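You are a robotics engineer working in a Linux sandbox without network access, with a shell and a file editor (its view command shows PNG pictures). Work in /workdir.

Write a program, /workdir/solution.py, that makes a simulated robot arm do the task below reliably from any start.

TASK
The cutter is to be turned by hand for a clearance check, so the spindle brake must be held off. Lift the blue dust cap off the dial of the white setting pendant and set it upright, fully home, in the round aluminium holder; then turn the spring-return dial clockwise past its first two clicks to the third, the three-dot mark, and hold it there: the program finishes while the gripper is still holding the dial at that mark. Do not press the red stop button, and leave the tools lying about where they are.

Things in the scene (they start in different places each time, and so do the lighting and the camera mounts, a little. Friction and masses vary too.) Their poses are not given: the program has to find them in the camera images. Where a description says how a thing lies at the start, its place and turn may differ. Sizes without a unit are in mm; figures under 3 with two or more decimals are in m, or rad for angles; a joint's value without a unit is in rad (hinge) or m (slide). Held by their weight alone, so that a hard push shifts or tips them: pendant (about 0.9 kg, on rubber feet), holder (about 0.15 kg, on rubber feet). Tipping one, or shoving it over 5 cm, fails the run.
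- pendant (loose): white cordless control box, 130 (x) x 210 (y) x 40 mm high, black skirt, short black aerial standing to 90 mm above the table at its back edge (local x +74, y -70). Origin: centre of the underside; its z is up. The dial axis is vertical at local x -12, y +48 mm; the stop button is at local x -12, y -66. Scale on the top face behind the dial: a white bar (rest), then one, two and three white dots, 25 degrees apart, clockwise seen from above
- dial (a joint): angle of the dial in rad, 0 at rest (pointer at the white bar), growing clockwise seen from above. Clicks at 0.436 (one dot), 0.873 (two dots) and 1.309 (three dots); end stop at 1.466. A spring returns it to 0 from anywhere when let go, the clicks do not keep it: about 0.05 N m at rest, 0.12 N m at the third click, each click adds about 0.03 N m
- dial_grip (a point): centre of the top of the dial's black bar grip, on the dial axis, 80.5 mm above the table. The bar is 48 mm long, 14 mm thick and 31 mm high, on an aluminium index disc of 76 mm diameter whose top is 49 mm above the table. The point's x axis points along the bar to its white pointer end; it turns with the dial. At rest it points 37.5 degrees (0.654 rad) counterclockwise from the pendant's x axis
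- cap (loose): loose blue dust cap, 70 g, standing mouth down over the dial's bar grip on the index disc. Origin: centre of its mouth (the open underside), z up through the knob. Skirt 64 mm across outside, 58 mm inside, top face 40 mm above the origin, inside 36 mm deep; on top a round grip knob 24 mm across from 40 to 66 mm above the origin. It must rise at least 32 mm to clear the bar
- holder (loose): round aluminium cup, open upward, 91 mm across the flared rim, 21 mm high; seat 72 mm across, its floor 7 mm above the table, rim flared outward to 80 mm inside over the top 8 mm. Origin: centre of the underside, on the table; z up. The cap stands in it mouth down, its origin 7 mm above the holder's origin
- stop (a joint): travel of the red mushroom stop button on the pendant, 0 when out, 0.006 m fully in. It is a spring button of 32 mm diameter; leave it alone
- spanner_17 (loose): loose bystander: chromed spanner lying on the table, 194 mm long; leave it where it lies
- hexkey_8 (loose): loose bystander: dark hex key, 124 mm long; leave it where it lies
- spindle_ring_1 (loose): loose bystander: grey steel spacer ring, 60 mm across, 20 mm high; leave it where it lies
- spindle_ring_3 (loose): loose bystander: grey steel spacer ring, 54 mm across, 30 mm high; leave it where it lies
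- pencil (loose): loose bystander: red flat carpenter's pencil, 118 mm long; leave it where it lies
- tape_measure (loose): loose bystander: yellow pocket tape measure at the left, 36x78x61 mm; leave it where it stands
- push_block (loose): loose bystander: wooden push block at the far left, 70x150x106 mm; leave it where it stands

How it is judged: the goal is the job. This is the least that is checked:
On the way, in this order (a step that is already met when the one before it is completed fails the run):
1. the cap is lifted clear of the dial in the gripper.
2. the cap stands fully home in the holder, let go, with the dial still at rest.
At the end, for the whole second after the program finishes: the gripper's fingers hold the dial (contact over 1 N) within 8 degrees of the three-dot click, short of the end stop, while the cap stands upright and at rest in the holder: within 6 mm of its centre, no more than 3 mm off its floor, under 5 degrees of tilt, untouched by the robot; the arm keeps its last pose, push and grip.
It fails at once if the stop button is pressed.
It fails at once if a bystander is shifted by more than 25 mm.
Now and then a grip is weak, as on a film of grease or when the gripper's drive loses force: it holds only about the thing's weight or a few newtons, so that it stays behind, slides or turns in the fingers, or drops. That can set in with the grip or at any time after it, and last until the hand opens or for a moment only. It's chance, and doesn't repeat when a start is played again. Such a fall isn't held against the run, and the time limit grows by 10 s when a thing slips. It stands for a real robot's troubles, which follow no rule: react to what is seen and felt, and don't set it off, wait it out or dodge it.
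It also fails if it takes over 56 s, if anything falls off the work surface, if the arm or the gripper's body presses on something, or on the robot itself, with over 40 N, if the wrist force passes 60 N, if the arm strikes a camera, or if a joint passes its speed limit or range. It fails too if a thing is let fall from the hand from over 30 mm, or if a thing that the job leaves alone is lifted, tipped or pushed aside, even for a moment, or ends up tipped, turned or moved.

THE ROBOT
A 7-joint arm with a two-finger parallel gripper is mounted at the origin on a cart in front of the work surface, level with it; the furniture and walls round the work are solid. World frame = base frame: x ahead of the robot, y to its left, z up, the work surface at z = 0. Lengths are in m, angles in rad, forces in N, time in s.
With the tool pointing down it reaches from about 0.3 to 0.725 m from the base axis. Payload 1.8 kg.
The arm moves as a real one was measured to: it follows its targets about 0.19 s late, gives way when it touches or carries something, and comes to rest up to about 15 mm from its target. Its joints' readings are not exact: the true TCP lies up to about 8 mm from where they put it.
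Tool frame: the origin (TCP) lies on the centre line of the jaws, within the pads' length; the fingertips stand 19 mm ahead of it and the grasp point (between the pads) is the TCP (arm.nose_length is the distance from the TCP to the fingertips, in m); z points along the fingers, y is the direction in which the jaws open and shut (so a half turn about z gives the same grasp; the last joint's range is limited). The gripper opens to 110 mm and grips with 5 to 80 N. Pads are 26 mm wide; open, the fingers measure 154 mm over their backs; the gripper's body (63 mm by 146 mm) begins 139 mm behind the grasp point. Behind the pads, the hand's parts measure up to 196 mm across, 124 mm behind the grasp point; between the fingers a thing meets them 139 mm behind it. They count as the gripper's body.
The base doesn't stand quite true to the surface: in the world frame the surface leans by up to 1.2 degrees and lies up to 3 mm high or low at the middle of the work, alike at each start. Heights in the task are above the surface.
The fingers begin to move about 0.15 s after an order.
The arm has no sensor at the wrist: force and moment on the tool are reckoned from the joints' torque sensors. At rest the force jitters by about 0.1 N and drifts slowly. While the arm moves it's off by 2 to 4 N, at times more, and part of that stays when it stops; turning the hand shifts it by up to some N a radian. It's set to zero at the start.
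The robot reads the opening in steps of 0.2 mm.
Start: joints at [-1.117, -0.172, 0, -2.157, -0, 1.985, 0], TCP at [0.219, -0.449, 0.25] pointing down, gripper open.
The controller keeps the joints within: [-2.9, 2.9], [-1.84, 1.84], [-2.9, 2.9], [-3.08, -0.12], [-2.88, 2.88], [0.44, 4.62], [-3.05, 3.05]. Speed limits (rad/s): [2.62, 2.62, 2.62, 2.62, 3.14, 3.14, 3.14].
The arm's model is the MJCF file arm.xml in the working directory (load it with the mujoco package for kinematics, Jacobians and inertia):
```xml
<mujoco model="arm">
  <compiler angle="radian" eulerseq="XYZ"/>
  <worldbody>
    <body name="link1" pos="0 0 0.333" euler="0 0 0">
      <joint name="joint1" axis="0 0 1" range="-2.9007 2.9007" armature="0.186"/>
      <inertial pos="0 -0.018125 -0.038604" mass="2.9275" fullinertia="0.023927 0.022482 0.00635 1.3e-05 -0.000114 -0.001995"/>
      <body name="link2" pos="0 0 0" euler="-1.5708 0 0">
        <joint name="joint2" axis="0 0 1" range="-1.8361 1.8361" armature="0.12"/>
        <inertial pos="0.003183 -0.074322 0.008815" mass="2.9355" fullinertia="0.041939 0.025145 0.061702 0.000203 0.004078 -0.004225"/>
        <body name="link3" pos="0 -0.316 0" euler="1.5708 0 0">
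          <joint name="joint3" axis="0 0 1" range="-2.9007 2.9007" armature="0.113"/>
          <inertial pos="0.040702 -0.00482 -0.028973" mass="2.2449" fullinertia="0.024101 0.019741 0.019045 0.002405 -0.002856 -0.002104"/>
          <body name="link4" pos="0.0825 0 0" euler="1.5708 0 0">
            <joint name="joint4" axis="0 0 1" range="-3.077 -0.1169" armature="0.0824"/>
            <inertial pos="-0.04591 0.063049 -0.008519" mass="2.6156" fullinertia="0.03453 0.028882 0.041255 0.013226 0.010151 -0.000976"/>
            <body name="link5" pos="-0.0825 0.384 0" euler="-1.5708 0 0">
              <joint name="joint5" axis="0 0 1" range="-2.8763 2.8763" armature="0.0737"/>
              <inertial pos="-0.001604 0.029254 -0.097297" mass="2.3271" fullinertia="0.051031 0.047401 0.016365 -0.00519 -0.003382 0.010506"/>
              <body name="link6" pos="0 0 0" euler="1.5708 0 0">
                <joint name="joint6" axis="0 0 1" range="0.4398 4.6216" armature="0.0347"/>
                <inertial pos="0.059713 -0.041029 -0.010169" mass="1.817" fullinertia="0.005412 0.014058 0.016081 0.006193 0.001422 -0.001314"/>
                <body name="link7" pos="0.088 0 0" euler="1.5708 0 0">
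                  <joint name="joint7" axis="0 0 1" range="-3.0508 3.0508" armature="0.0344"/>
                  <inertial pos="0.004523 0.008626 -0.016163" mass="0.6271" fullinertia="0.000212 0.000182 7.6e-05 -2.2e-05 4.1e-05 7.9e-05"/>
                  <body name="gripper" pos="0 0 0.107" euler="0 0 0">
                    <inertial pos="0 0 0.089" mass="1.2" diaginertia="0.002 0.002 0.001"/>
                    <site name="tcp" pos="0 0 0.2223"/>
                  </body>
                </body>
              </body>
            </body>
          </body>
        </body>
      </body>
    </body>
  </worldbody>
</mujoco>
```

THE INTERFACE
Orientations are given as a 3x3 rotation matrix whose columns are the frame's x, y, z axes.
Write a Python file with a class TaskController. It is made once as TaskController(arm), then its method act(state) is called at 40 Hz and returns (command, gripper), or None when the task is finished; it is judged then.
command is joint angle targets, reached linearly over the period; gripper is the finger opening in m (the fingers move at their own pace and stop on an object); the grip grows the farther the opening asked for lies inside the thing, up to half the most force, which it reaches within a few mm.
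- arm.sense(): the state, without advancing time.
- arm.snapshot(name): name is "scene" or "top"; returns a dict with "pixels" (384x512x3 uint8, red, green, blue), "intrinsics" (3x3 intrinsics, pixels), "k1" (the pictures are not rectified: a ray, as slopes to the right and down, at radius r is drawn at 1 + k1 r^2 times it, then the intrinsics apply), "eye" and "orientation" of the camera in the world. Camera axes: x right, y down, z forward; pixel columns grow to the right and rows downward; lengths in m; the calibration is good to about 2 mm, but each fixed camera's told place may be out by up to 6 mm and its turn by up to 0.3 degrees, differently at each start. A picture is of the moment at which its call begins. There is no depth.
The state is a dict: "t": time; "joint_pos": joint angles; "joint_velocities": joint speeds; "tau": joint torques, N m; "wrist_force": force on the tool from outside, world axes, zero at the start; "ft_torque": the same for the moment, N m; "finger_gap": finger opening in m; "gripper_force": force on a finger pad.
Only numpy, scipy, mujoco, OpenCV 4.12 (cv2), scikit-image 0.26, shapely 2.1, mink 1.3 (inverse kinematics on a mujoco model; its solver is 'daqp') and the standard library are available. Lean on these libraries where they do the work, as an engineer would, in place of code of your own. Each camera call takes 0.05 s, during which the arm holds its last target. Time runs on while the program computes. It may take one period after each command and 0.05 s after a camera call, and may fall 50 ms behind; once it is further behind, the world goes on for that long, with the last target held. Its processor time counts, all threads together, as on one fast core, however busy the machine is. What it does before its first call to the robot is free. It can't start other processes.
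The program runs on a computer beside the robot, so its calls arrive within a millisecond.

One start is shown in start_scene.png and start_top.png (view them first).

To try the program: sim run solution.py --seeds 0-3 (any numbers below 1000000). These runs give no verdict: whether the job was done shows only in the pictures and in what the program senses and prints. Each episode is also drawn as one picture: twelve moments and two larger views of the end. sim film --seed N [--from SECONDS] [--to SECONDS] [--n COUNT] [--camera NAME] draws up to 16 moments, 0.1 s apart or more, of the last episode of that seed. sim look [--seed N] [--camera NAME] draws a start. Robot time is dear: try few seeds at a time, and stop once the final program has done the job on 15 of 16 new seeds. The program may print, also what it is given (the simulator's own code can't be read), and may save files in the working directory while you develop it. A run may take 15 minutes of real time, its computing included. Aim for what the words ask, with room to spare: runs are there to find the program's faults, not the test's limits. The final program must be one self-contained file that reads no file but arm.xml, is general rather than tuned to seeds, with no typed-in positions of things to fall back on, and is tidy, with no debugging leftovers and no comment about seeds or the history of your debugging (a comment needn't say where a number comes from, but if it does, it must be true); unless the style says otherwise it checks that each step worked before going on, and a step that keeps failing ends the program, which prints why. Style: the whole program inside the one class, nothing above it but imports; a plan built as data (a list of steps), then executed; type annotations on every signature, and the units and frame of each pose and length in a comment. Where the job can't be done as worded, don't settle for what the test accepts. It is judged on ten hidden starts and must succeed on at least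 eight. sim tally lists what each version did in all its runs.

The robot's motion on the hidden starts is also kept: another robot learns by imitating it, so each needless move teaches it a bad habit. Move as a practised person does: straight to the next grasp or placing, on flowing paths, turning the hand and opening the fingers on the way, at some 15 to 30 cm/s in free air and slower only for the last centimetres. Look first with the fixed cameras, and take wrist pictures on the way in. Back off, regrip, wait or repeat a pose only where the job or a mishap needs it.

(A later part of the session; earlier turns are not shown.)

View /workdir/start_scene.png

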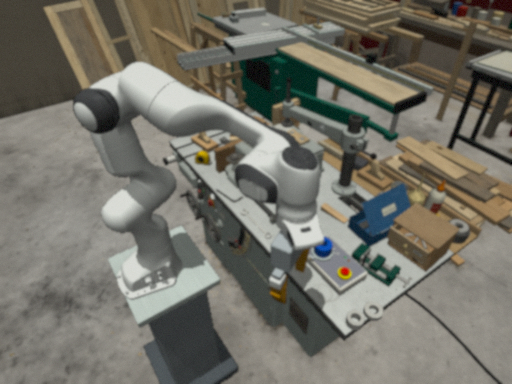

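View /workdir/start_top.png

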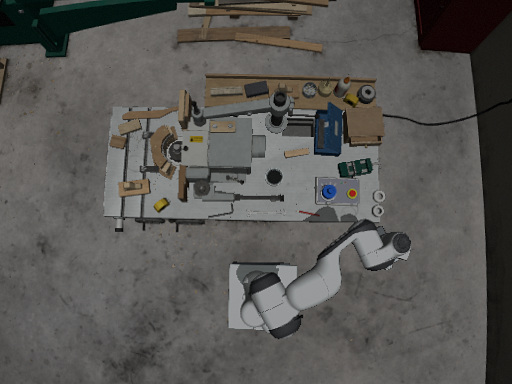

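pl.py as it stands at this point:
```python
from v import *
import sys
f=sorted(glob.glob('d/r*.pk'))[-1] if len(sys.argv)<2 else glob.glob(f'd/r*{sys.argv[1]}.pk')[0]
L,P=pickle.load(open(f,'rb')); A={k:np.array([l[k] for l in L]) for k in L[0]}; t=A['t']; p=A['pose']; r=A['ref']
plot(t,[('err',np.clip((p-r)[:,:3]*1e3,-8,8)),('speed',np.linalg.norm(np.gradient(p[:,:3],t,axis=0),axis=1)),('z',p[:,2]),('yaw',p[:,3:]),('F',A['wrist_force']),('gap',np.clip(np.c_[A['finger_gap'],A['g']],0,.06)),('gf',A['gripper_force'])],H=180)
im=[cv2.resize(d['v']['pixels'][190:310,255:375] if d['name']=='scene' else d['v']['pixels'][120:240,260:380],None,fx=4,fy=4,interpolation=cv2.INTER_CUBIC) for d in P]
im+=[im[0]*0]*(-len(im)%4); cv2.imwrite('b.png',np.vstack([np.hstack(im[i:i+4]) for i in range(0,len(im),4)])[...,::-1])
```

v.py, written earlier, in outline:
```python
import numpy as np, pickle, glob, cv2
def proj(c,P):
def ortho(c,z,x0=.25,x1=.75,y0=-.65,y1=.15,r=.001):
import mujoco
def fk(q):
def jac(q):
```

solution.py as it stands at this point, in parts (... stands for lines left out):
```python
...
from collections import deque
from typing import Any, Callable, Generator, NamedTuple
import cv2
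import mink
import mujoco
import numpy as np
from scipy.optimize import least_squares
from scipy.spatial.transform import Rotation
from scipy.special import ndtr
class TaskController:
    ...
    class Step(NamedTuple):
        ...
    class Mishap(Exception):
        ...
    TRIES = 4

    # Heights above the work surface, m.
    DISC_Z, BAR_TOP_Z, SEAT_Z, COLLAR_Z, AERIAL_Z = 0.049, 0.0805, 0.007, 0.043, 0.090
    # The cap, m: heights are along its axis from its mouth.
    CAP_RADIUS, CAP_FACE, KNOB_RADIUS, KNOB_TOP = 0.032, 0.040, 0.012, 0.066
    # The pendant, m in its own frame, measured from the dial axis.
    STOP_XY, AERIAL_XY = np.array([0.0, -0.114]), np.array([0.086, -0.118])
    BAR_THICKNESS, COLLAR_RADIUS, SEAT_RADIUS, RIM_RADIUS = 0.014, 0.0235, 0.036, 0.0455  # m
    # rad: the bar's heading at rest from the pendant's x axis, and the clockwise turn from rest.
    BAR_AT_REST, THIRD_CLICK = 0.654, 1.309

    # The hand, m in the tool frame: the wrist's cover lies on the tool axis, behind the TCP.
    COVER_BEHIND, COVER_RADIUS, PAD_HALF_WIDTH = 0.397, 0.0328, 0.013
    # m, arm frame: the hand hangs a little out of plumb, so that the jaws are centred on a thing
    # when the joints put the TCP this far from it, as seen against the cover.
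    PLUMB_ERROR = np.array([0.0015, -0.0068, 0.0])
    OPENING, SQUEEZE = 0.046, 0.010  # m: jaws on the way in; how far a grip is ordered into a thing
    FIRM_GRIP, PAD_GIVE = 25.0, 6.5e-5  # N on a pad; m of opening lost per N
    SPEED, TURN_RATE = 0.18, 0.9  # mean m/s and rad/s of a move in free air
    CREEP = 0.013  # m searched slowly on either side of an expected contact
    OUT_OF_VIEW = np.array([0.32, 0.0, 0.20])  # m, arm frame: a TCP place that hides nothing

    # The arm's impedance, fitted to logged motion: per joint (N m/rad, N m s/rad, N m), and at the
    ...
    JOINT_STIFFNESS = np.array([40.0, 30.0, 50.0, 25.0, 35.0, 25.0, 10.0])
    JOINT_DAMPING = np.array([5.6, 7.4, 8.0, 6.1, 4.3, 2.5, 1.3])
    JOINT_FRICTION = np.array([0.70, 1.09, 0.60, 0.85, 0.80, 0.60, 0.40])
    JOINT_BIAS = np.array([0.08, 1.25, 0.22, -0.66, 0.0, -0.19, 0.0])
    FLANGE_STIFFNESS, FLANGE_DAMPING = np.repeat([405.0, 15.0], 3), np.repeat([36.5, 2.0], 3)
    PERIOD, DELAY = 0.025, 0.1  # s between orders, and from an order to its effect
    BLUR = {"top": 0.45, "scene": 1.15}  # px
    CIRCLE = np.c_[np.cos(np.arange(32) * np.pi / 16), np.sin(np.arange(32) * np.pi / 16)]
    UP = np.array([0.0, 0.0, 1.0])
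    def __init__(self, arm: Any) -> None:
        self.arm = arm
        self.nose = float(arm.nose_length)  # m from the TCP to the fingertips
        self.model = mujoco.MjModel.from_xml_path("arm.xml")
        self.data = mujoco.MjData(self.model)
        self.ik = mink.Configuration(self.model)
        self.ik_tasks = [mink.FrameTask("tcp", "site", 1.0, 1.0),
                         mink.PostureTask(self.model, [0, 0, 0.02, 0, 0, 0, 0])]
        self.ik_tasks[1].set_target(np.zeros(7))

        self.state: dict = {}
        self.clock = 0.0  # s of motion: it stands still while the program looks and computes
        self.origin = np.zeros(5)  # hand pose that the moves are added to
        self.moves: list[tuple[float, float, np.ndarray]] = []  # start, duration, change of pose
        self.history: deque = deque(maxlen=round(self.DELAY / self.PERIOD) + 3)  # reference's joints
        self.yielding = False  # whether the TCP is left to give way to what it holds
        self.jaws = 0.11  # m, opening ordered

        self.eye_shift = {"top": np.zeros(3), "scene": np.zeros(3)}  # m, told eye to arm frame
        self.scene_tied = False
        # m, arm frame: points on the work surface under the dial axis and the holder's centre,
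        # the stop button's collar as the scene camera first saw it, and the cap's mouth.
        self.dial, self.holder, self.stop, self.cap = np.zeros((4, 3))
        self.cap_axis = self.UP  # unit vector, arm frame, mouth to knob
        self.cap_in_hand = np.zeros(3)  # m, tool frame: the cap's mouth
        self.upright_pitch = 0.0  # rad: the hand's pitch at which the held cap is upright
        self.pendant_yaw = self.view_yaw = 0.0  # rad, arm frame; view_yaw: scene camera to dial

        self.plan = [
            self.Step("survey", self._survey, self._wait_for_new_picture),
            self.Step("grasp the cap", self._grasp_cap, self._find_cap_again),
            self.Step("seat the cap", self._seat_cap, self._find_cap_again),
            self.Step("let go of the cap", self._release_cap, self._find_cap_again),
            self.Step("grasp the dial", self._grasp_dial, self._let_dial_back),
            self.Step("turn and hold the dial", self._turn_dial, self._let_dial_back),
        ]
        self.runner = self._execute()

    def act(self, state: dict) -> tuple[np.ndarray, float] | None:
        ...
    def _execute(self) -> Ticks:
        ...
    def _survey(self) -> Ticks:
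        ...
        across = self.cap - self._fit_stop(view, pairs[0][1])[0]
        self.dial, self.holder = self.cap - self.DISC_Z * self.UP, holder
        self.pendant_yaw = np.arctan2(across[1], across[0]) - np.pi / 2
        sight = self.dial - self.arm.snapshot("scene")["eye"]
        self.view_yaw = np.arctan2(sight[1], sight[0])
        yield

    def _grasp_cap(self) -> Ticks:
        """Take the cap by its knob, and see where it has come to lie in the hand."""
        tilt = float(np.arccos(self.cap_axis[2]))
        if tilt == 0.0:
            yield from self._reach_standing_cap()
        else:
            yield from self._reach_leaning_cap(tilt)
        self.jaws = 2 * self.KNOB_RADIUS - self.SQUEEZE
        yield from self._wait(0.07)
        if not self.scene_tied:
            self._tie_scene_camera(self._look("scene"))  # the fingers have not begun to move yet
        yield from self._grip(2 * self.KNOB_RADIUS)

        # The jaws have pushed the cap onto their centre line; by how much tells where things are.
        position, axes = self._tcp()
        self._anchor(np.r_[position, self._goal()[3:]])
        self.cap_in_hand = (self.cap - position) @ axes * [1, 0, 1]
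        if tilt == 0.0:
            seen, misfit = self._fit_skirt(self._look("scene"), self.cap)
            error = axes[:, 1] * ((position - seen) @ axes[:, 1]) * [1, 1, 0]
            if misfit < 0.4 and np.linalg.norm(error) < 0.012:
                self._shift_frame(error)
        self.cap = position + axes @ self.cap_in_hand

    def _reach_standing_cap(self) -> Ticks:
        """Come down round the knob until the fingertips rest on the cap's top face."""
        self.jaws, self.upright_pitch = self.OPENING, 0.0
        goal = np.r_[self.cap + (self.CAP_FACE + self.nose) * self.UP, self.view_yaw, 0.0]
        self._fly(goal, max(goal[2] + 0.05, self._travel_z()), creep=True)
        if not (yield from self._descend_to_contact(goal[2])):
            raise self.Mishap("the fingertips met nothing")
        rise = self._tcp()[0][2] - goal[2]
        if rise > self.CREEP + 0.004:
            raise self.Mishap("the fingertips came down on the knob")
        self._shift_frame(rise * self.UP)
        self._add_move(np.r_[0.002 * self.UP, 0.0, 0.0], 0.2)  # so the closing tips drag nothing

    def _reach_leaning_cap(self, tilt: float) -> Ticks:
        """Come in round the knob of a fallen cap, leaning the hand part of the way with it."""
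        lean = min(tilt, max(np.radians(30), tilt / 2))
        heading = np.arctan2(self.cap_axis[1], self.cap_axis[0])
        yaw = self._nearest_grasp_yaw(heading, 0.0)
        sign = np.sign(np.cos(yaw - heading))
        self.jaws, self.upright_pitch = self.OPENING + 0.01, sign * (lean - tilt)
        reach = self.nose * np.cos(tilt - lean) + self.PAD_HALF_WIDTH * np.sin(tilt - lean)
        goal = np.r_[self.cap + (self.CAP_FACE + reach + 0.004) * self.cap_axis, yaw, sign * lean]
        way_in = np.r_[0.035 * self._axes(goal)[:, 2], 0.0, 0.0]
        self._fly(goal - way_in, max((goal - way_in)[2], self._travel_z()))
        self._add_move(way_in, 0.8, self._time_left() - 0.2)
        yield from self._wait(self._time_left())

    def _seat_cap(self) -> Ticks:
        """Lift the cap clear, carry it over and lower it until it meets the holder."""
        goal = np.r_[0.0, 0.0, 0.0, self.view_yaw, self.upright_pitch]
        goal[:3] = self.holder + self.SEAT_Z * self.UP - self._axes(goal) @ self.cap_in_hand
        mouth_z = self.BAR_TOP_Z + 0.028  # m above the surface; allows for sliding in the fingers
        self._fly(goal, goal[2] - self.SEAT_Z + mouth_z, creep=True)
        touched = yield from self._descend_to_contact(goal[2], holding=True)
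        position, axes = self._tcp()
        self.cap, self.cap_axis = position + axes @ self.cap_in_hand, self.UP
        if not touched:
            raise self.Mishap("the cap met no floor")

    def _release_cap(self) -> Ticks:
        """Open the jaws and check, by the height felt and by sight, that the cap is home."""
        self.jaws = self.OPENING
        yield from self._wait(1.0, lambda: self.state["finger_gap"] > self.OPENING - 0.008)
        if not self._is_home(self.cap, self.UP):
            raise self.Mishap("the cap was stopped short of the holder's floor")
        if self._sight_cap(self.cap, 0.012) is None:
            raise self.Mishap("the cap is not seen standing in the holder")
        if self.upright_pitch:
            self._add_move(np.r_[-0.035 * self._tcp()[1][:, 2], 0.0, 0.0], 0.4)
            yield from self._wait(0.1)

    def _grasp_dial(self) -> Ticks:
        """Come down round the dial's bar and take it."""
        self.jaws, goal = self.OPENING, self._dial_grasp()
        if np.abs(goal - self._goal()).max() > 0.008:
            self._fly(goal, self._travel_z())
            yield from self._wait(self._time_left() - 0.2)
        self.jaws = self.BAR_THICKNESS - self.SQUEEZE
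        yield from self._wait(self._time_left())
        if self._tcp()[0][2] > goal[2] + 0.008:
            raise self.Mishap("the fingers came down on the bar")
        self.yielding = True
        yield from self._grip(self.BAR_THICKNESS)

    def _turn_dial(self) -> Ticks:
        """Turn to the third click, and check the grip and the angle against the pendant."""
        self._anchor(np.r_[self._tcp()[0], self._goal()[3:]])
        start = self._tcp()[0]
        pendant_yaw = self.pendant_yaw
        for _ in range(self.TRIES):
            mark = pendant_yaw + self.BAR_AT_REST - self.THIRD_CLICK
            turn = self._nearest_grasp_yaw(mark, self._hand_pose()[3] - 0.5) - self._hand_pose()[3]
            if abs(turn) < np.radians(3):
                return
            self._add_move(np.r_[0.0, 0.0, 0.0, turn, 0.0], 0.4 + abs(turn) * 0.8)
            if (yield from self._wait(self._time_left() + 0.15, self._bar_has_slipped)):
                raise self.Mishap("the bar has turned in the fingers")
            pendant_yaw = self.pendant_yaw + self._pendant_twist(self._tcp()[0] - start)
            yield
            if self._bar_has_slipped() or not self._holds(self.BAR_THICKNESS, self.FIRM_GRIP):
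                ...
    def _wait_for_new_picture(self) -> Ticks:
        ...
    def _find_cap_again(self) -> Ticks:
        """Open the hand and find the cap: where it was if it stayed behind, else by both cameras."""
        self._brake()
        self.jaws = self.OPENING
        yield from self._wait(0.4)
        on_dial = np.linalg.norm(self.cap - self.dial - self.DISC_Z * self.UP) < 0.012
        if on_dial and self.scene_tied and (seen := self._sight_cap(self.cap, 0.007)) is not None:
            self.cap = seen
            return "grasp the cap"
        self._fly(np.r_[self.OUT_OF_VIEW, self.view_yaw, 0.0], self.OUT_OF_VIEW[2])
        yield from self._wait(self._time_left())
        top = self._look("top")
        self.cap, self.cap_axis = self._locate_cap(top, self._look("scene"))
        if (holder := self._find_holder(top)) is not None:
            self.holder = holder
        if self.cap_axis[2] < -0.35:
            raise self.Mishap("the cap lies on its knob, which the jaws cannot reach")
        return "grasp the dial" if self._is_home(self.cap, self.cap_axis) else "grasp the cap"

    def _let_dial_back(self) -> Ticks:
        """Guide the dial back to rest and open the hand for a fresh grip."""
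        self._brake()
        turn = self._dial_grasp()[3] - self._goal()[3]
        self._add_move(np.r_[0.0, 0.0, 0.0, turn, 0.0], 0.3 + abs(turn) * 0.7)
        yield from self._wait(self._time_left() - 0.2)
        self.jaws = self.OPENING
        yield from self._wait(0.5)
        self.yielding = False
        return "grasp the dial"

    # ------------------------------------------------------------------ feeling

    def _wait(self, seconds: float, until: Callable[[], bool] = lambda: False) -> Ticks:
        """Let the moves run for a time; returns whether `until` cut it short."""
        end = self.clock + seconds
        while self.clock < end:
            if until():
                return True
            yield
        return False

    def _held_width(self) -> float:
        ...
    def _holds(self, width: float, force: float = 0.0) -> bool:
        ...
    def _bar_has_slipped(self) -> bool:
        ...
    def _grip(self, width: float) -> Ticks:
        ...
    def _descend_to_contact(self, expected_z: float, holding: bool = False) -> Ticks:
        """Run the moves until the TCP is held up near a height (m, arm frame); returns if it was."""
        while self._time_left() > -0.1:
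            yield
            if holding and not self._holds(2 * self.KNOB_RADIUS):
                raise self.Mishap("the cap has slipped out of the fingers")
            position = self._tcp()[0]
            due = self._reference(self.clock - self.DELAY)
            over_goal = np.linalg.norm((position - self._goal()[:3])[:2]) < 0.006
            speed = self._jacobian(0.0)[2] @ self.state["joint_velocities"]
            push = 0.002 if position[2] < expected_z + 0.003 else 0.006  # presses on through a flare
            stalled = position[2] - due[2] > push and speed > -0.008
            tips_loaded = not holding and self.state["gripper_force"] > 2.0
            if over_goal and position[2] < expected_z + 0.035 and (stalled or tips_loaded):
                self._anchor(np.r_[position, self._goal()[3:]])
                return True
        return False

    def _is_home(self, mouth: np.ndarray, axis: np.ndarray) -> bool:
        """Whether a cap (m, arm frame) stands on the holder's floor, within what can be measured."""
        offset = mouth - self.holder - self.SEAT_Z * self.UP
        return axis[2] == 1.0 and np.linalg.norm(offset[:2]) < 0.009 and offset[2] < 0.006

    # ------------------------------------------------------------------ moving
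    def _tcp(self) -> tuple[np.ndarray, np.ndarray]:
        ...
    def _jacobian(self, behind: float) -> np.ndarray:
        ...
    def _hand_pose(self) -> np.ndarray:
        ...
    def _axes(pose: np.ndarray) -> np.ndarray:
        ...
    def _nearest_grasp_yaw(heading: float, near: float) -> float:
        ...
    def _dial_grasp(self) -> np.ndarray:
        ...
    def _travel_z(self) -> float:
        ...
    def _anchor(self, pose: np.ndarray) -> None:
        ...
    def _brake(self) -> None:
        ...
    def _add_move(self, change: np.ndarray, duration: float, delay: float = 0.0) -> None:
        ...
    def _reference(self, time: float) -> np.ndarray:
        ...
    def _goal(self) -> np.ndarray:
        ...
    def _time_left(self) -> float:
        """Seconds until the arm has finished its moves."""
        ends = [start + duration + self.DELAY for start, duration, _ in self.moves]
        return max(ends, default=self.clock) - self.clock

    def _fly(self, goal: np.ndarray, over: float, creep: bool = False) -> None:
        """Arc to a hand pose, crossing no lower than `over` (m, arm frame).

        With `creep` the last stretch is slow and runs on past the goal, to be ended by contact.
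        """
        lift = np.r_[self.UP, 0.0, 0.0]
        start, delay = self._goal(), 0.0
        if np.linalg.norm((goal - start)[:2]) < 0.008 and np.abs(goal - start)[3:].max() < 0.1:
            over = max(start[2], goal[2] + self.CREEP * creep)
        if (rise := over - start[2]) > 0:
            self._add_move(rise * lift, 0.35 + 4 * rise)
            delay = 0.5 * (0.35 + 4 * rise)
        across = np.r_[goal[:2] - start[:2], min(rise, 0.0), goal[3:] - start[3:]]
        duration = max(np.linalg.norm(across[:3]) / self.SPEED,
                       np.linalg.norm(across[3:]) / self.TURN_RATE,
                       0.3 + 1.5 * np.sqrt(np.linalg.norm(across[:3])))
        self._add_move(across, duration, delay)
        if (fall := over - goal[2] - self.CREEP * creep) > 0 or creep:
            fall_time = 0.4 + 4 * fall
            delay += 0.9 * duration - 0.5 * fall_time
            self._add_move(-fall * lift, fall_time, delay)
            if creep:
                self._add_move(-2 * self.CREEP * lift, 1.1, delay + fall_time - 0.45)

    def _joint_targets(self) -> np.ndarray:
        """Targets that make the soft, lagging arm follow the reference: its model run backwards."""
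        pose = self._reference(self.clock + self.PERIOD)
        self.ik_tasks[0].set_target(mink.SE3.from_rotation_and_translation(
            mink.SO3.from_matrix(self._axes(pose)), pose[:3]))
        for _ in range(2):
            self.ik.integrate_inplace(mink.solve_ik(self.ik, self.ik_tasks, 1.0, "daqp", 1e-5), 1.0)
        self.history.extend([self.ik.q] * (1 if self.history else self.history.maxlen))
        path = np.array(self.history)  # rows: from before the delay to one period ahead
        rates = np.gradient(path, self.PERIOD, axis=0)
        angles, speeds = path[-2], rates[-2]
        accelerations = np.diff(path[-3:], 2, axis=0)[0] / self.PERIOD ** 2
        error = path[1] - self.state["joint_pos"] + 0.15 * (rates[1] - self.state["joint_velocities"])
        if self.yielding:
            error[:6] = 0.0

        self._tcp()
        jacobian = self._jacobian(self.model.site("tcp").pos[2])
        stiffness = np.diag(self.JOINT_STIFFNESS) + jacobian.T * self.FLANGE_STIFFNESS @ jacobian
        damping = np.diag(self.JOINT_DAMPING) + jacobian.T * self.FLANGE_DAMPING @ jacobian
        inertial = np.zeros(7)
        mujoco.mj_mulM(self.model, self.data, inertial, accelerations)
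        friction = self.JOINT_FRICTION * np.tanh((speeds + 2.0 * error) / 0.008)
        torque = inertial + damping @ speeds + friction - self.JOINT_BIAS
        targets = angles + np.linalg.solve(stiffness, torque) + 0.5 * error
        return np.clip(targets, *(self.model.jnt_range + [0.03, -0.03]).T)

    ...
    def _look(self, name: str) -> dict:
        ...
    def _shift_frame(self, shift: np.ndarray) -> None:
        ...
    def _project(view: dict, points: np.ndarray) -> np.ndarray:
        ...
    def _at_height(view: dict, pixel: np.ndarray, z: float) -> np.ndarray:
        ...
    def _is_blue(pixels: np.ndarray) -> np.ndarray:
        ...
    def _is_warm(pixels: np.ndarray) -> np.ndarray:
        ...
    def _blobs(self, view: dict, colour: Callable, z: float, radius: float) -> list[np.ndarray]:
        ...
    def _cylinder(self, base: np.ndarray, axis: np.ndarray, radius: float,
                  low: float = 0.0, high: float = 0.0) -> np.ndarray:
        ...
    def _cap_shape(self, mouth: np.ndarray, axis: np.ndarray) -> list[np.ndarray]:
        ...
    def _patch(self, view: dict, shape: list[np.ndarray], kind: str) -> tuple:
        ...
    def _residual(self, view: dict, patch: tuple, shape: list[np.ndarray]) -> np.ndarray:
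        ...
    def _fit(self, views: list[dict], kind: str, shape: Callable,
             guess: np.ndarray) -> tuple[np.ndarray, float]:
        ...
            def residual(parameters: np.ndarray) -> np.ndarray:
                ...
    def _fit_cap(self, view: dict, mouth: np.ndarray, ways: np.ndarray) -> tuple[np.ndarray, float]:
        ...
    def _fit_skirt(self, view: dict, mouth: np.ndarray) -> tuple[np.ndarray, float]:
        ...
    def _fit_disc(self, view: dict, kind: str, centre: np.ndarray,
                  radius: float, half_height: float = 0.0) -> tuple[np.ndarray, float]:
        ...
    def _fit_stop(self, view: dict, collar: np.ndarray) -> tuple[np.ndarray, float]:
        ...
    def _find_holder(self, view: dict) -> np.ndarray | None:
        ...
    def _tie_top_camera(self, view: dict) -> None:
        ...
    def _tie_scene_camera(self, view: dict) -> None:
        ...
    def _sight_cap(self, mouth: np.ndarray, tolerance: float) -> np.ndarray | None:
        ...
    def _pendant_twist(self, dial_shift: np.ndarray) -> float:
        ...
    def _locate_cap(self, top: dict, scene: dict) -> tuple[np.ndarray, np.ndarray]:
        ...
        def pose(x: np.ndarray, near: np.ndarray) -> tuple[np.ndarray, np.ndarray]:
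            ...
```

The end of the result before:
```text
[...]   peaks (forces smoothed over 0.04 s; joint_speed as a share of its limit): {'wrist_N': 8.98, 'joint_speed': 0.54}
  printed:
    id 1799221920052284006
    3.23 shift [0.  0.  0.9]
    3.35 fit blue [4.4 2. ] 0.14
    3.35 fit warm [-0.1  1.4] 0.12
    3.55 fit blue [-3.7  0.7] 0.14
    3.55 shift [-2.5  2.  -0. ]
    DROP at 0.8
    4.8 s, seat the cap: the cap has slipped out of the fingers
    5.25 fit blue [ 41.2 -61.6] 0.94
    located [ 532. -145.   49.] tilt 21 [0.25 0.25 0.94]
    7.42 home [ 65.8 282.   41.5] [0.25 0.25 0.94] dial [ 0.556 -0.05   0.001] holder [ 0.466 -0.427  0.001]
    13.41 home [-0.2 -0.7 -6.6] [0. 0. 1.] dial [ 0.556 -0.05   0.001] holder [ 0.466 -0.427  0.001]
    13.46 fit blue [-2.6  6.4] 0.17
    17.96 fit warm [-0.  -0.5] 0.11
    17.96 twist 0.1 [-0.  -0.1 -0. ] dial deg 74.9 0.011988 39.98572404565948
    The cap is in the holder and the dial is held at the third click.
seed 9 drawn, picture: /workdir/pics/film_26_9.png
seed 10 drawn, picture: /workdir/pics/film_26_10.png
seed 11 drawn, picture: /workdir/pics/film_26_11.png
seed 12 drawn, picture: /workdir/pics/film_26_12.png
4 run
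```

```bash
cd /workdir; python pl.py 844708; cp b.png b9.png; python pl.py 076378; cp b.png b11.png;  sim film --seed 9 --from 4.5 --to 13.5 --n 16 --camera scene; sim film --seed 11 --from 3.3 --to 4.8 --n 16 --camera scene
```

View /workdir/pics/film_26_9.png

View /workdir/b11.png

```text
picture: /workdir/pics/part_0_9.png
picture: /workdir/pics/part_1_11.png
Traceback (most recent call last):
  File "/workdir/pl.py", line 3, in <module>
    f=sorted(glob.glob('d/r*.pk'))[-1] if len(sys.argv)<2 else glob.glob(f'd/r*{sys.argv[1]}.pk')[0]
                                                               ~~~~~~~~~~~~~~~~~~~~~~~~~~~~~~~~~~^^^
IndexError: list index out of range
```

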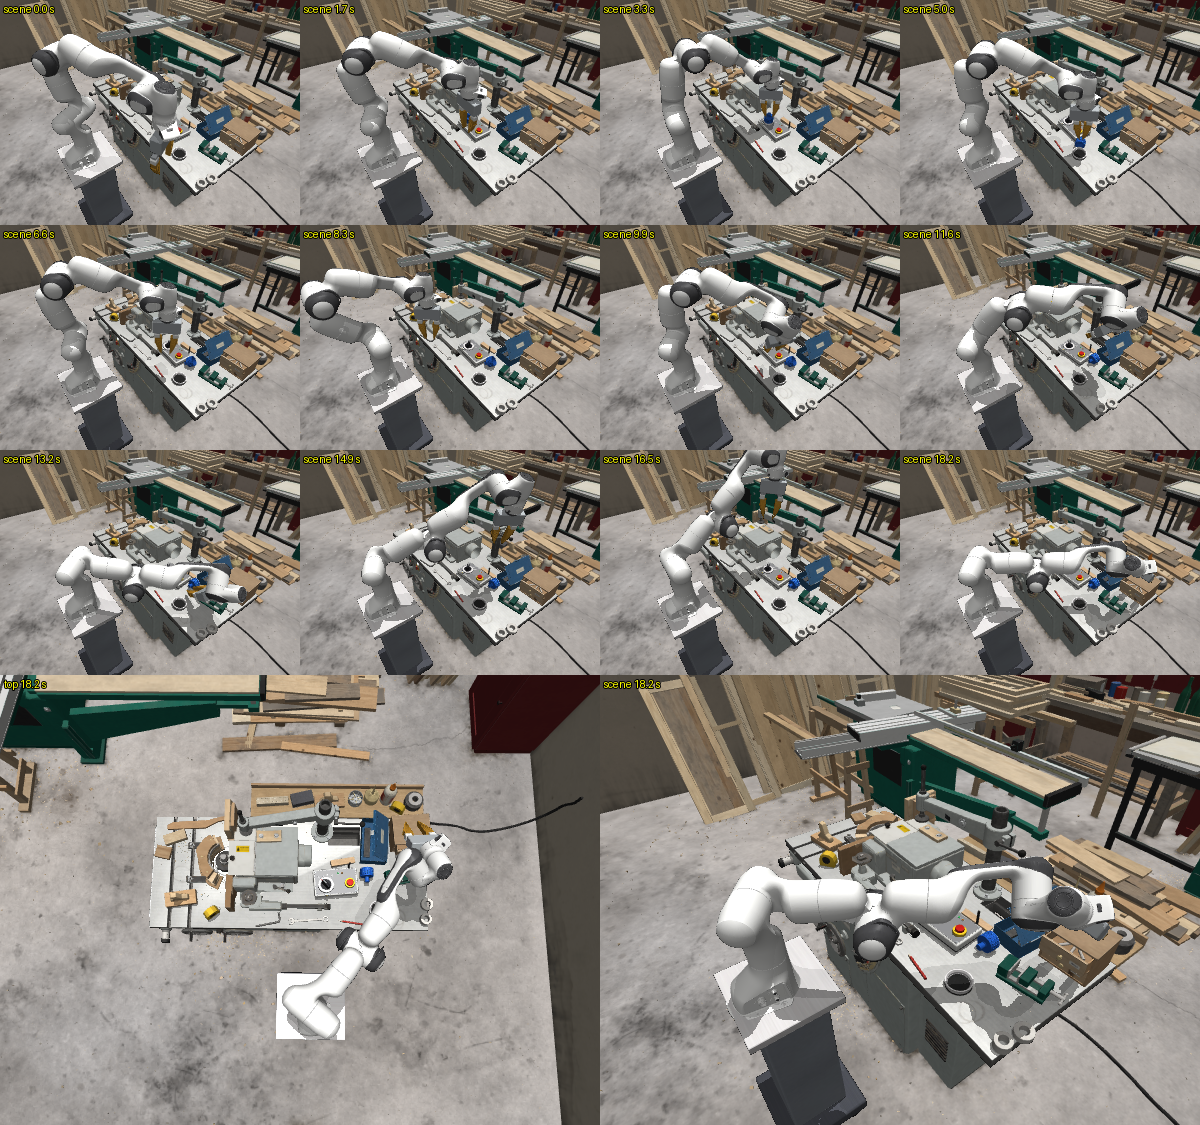

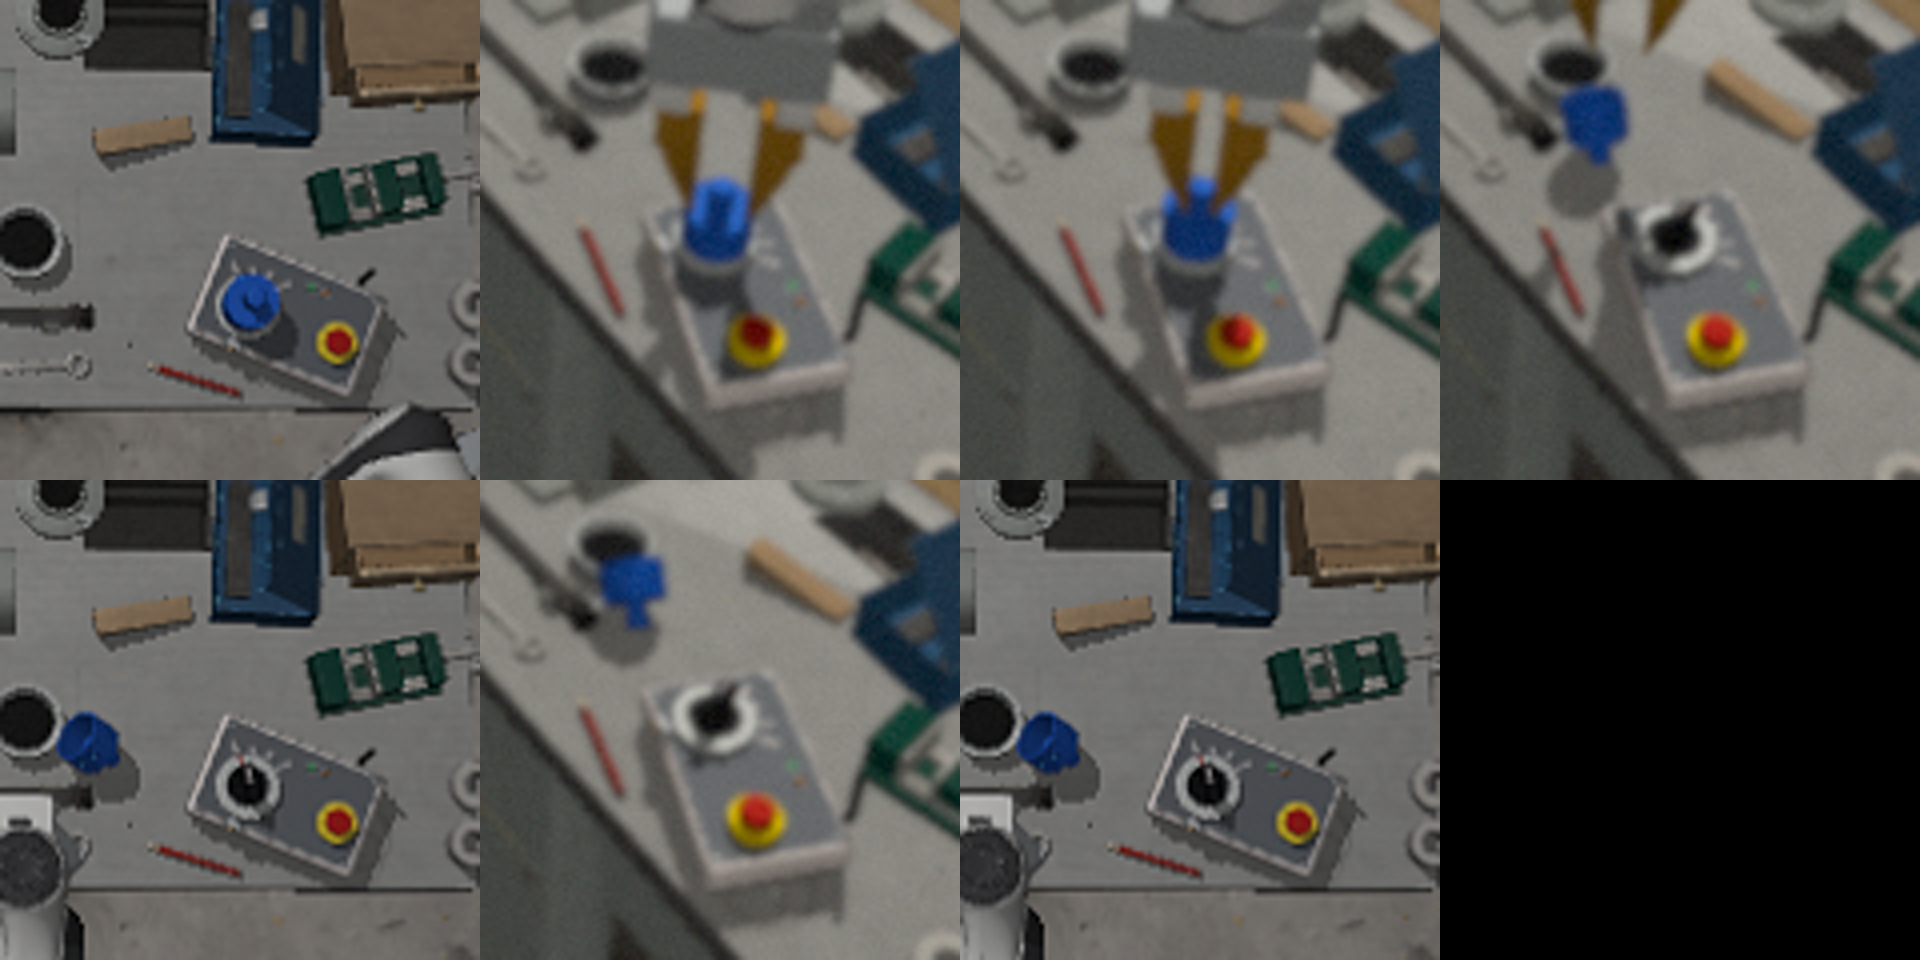

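```bash
cd /workdir; export OMP_NUM_THREADS=1; python - <<'E'
s=open('solution.py').read()
def rep(a,b):
    global s
    assert s.count(a)==1,a
    s=s.replace(a,b)
def cut(a,b,new):
    global s
    i=s.index(a); j=s.index(b,i); s=s[:i]+new+s[j:]
cut("    def _grasp_cap(","    def _grasp_dial(",'''    def _grasp_cap(self) -> Ticks:
        """Take the cap, and see where it has come to lie in the hand."""
        standing = self.cap_axis[2] == 1.0
        yield from self._reach_standing_cap() if standing else self._reach_fallen_cap()
        self.jaws = self.cap_width - self.SQUEEZE
        yield from self._wait(0.07)
        if not self.scene_tied:
            self._tie_scene_camera(self._look("scene"))  # the fingers have not begun to move yet
        yield from self._grip(self.cap_width)

        # The jaws have pushed the cap onto their centre line; by how much tells where things are.
        position, axes = self._tcp()
        self._anchor(np.r_[position, self._goal()[3:]])
        self.cap_in_hand = (self.cap - position) @ axes * [1, 0, 1]
        if standing and self._cap_is_on_dial():
            seen, misfit = self._fit_skirt(self._look("scene"), self.cap)
            error = axes[:, 1] * ((position - seen) @ axes[:, 1]) * [1, 1, 0]
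            if misfit < 0.3 and np.linalg.norm(error) < 0.012:
                self._shift_frame(error)
        self.cap = position + axes @ self.cap_in_hand

    def _reach_standing_cap(self) -> Ticks:
        """Come down round the knob until the fingertips touch the cap's top face."""
        self.cap_width, self.upright_pitch = 2 * self.KNOB_RADIUS, 0.0
        self.jaws = self.cap_width + self.CLEARANCE
        goal = np.r_[self.cap + (self.CAP_FACE + self.nose) * self.UP, self.view_yaw, 0.0]
        if self.scene_tied and not self._can_reach(goal):
            raise self.Mishap("the cap is out of reach")
        self._fly(goal, max(goal[2] + 0.05, self._travel_z()), creep=True)
        if not (yield from self._descend_to_contact(goal[2])):
            raise self.Mishap("the fingertips met nothing")
        rise = (self._tcp()[0][2] - goal[2]) * self.UP
        if rise[2] > self.CREEP + 0.004:
            raise self.Mishap("the fingertips came down on the knob")
        if self.scene_tied:
            self.cap = self.cap + rise
        else:
            self._shift_frame(rise)  # the first touch gives the surface's height
        self._add_move(np.r_[0.002 * self.UP, 0.0, 0.0], 0.2)  # so the closing tips drag nothing

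    def _reach_fallen_cap(self) -> Ticks:
        """Come in round the knob, or the skirt if the knob is underneath, leaning with the cap."""
        tilt = np.arccos(self.cap_axis[2])
        heading = np.arctan2(self.cap_axis[1], self.cap_axis[0])
        yaw = self._nearest_grasp_yaw(heading, np.arctan2(self.cap[1], self.cap[0]))
        sign, by_knob = np.sign(np.cos(yaw - heading)), tilt < np.radians(110)
        for lean in np.linspace(min(tilt, self.MOST_LEAN), 0.0, 5):
            pad = self.nose * abs(np.cos(tilt - lean)) + self.PAD_HALF_WIDTH * np.sin(tilt - lean)
            along = self.CAP_FACE + pad + 0.004 if by_knob else 0.6 * self.CAP_FACE
            goal = np.r_[self.cap + along * self.cap_axis, yaw, sign * lean]
            way_in = np.r_[0.04 * self._axes(goal)[:, 2], 0.0, 0.0]
            if self._can_reach(goal - way_in):
                break
        else:
            raise self.Mishap("the cap is out of reach")
        self.cap_width = 2 * (self.KNOB_RADIUS if by_knob else self.CAP_RADIUS)
        self.jaws, self.upright_pitch = self.cap_width + self.CLEARANCE, sign * (lean - tilt)
        self._fly(goal - way_in, max((goal - way_in)[2], self._travel_z()))
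        self._add_move(way_in, 0.8, self._time_left() - 0.3)
        yield from self._wait(self._time_left())

    def _seat_cap(self) -> Ticks:
        """Lift the cap clear, carry it over and lower it until it meets the holder.

        A cap that was picked up fallen is righted as far as the hand can lean, which it does
        sideways to the arm; let go on its rim, it tips the rest of the way.
        """
        pitch = np.clip(self.upright_pitch, -self.MOST_LEAN, self.MOST_LEAN)
        tilt, yaw = pitch - self.upright_pitch, self.view_yaw
        if abs(pitch) > 0.1:
            yaw = np.arctan2(self.holder[1], self.holder[0]) - np.sign(pitch) * np.pi / 2
        cap_axes = self._axes(np.r_[0.0, 0.0, 0.0, yaw, tilt])
        mouth = self.holder + (self.SEAT_Z + self.CAP_RADIUS * abs(np.sin(tilt))) * self.UP
        mouth[:2] += 0.01 * cap_axes[:2, 2]  # keeps a tilted skirt off the holder's wall
        goal = np.r_[0.0, 0.0, 0.0, yaw, pitch]
        goal[:3] = mouth - self._axes(goal) @ self.cap_in_hand
        carry_z = self.dial[2] + self.BAR_TOP_Z + 0.028  # of the mouth; allows for some sliding
        self._fly(goal, carry_z + max(np.linalg.norm(self.cap_in_hand), 0.05), creep=True)
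        touched = yield from self._descend_to_contact(goal[2], holding=True)
        position, axes = self._tcp()
        self.cap = position + axes @ self.cap_in_hand
        self.cap_axis = -cap_axes[:, 2] if tilt else self.UP
        if not touched:
            raise self.Mishap("the cap met no floor")

    def _release_cap(self) -> Ticks:
        """Open the jaws and check, by the height felt and by sight, that the cap is home."""
        self.jaws = self.cap_width + self.CLEARANCE
        if not (yield from self._wait(1.0, lambda: self.state["finger_gap"] > self.jaws - 0.008)):
            raise self.Mishap("the jaws have not opened")
        if self._goal()[4]:
            self._add_move(np.r_[-0.045 * self._tcp()[1][:, 2], 0.0, 0.0], 0.55)
            yield from self._wait(self._time_left())
        if not self._is_home(self.cap, self.cap_axis):
            raise self.Mishap("the cap did not come to stand on the holder's floor")
        if self._sight_cap(self.cap, 0.012) is None:
            raise self.Mishap("the cap is not seen standing in the holder")

''')
rep("self.jaws, goal = self.OPENING, self._dial_grasp()","self.jaws, goal = 2 * self.KNOB_RADIUS + self.CLEARANCE, self._dial_grasp()")
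cut('''        self._brake()
        self.jaws = self.OPENING
''','''    def _let_dial_back''','''        self._brake()
        self.jaws = self.cap_width + self.CLEARANCE
        yield from self._wait(0.4)
        if self.scene_tied and self._cap_is_on_dial():
            if (seen := self._sight_cap(self.cap, 0.007)) is not None:
                self.cap = seen
                return "grasp the cap"
        self._fly(np.r_[self.OUT_OF_VIEW, self._goal()[3].clip(-1.5, 1.5), 0.0], self.OUT_OF_VIEW[2])
        yield from self._wait(self._time_left())
        for _ in range(6):  # until the cap has stopped rolling
            top = self._look("top")
            self.cap, self.cap_axis = self._locate_cap(top, self._look("scene"))
            moved = self._is_blue(top["pixels"]) ^ self._is_blue(self._look("top")["pixels"])
            column, row = self._project(top, self.cap).astype(int)
            if moved[row - 14:row + 14, column - 14:column + 14].sum() < 10:
                break
        if (holder := self._find_holder(top)) is not None:
            self.holder = holder
        return "grasp the dial" if self._is_home(self.cap, self.cap_axis) else "grasp the cap"

''')
rep('''        self.jaws = self.OPENING
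        yield from self._wait(0.5)''','''        self.jaws = self.BAR_THICKNESS + self.CLEARANCE
        yield from self._wait(0.5)''')
rep("OPENING, SQUEEZE = 0.046, 0.010  # m: jaws on the way in; how far a grip is ordered into a thing","CLEARANCE, SQUEEZE = 0.022, 0.010  # m: opening beyond a thing's width, and short of it to grip")
rep("    CREEP =","    MOST_LEAN = np.radians(46)  # of the hand; keeps its body above the pendant\n    CREEP =")
rep("        self.cap_in_hand = np.zeros(3)","        self.cap_width = 2 * self.KNOB_RADIUS  # m, where the jaws take it\n        self.cap_in_hand = np.zeros(3)")
rep("not self._holds(2 * self.KNOB_RADIUS)","not self._holds(self.cap_width)")
rep('''    def _wait(self, seconds''','''    def _tick(self) -> Ticks:
        """Let one period pass, and stop the arm if something holds it back."""
        yield
        if np.linalg.norm(self._tcp()[0] - self._reference(self.clock - self.DELAY)[:3]) > 0.022:
            self._anchor(self._hand_pose())
            raise self.Mishap("the arm is blocked")

    def _wait(self, seconds''')
rep('''                return True
            yield
''','''                return True
            yield from self._tick()
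''')
rep('''-0.1:
            yield
''','''-0.1:
            yield from self._tick()
''')
rep('''    def _is_home(''','''    def _cap_is_on_dial(self) -> bool:
        """Whether the cap was last known to stand where it started."""
        return np.linalg.norm(self.cap - self.dial - self.DISC_Z * self.UP) < 0.012

    def _is_home(''')
cut("        With `creep` the last","    def _joint_targets",'''        The hand crosses pointing down, and leans only above either end. With `creep` the last
        stretch is slow and runs on past the goal, to be ended by contact.
        """
        _, _, lift, _, pitch = np.eye(5)
        start, delay = self._goal(), 0.0
        if np.linalg.norm((goal - start)[:2]) < 0.008 and np.abs(goal - start)[3:].max() < 0.1:
            over = max(start[2], goal[2] + self.CREEP * creep)
        if (rise := over - start[2]) > 0:
            self._add_move(rise * lift, 0.35 + 4 * rise)
            delay = 0.5 * (0.35 + 4 * rise)
        if start[4]:
            self._add_move(-start[4] * pitch, 0.3 + 1.5 * abs(start[4]), delay)
            delay += abs(start[4])
        across = np.r_[goal[:2] - start[:2], min(rise, 0.0), goal[3] - start[3], 0.0]
        length = np.linalg.norm(across[:3])
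        duration = max(length / self.SPEED, abs(across[3]) / self.TURN_RATE, 0.3 + 1.5 * length ** 0.5)
        self._add_move(across, duration, delay)
        delay += 0.9 * duration
        if goal[4]:
            self._add_move(goal[4] * pitch, 0.3 + 1.5 * abs(goal[4]), delay - 0.1)
            delay += 0.2 + 1.5 * abs(goal[4])
        fall = over - goal[2] - self.CREEP * creep
        fall_time = 0.4 + 4 * fall
        self._add_move(-fall * lift, fall_time, delay - fall_time / 2)
        if creep:
            self._add_move(-2 * self.CREEP * lift, 1.1, delay + fall_time / 2 - 0.45)

    def _solve(self, ik: mink.Configuration, pose: np.ndarray) -> np.ndarray:
        """Move a configuration on to a nearby hand pose; returns its joint angles."""
        self.ik_tasks[0].set_target(mink.SE3.from_rotation_and_translation(
            mink.SO3.from_matrix(self._axes(pose)), pose[:3]))
        for _ in range(2):
            ik.integrate_inplace(mink.solve_ik(ik, self.ik_tasks, 1.0, "daqp", 1e-5), 1.0)
        return ik.q

    def _can_reach(self, goal: np.ndarray) -> bool:
        """Whether the arm gets to a hand pose without its elbow or its wrist coming straight."""
        ik, plumb = mink.Configuration(self.model, self.ik.q), np.r_[goal[:4], 0.0]
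        path = np.vstack([np.linspace(self._goal(), plumb, 15), np.linspace(plumb, goal, 10)])
        angles = np.array([self._solve(ik, pose) for pose in path])
        return angles[:, 3].max() < -0.9 and angles[:, 5].max() < 2.9 and np.abs(angles[:, 2]).max() < 0.3

''')
cut("        pose = self._reference(self.clock + self.PERIOD)","        path = np.array(self.history)",'''        ahead = self._solve(self.ik, self._reference(self.clock + self.PERIOD))
        self.history.extend([ahead] * (1 if self.history else self.history.maxlen))
''')
rep("AERIAL_XY = np.array([0.0, -0.114]), np.array([0.086, -0.118])","AERIAL_XY = np.array([0.0, -0.114]), np.array([0.086, -0.118])")
rep("    STOP_XY, AERIAL_XY = np.array([0.0, -0.114]), np.array([0.086, -0.118])","    STOP_XY = np.array([0.0, -0.114])")
open('solution.py','w').write(s)
E
cat > reach.py <<'E'
from v import *
from solution import TaskController as T
np.set_printoptions(precision=2,suppress=True,linewidth=170)
class Arm: nose_length=.019
st=pickle.load(open(sorted(glob.glob('d/p*.pk'))[0],'rb'))['st']
c=T(Arm()); c.state=st; c._anchor(c._hand_pose()); g=np.r_[.32,0,.2,.8,0]
for p in np.linspace(c._goal(),g,20): c._solve(c.ik,p)
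c.origin=g
for xy in [(.42,-.2),(.5,-.25),(.58,-.1),(.6,-.26),(.66,-.27)]:
    o=[]
    for h in np.arange(8)*np.pi/4:
        b=np.arctan2(xy[1],xy[0]); y=c._nearest_grasp_yaw(b+h+.01,b); sg=np.sign(np.cos(y-b-h))
        o.append(next((round(np.degrees(l)) for l in np.linspace(.8,0,5) if c._can_reach(np.r_[np.array(xy)+.09*np.array([np.cos(b+h),np.sin(b+h)]),.06,y,sg*l])),None))
    print(xy,o)
for xy in [(.43,-.44),(.5,-.44),(.46,-.33),(.61,-.02),(.56,-.15)]:
    b=np.arctan2(xy[1],xy[0])
    for sg in (1,-1):
        ik=__import__('mink').Configuration(c.model,c.ik.q); G=np.r_[xy,.07,b-sg*np.pi/2,sg*.8]; P=np.r_[G[:4],0]
        A=np.array([c._solve(ik,p) for p in np.vstack([np.linspace(g,P,15),np.linspace(P,G,20)])]); print(xy,sg,c._can_reach(G),A[-1],np.abs(np.diff(A[15:],axis=0)).max()*19/1.5*1.875)
E
python reach.py
```

```text
(0.42, -0.2) [34, 46, 46, 46, 11, 46, 46, 46]
(0.5, -0.25) [23, 23, 46, 46, 11, 46, 46, 23]
(0.58, -0.1) [11, 23, 46, 46, 11, 46, 46, 23]
(0.6, -0.26) [0, 11, 46, 46, 11, 46, 46, 11]
(0.66, -0.27) [None, 0, 46, 46, 11, 46, 34, 0]
(0.43, -0.44) 1 True [-1.13  0.61  0.   -1.72  0.79  1.88  0.81] 1.3588998126434935
(0.43, -0.44) -1 True [-1.13  0.61  0.   -1.72  0.79  1.88 -2.33] 1.3589044042939518
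(0.5, -0.44) 1 True [-1.04  0.75  0.   -1.48  0.78  1.82  0.89] 1.265670766734745
(0.5, -0.44) -1 True [-1.04  0.75  0.   -1.48  0.78  1.82 -2.25] 1.2656771680077685
(0.46, -0.33) 1 True [-0.98  0.49  0.   -1.91  0.8   1.92  0.74] 1.4691786654790455
(0.46, -0.33) -1 True [-0.98  0.49  0.   -1.91  0.8   1.92 -2.4 ] 1.4691803944759612
(0.61, -0.02) 1 True [-0.37  0.59  0.   -1.74  0.79  1.88  0.8 ] 1.3679866707244992
(0.61, -0.02) -1 True [-0.37  0.59  0.   -1.74  0.79  1.88 -2.34] 1.36799055773421
(0.56, -0.15) 1 True [-0.62  0.52  0.   -1.86  0.79  1.91  0.76] 1.4296822866854688
(0.56, -0.15) -1 True [-0.62  0.52  0.   -1.86  0.79  1.91 -2.38] 1.4296841848480122
```

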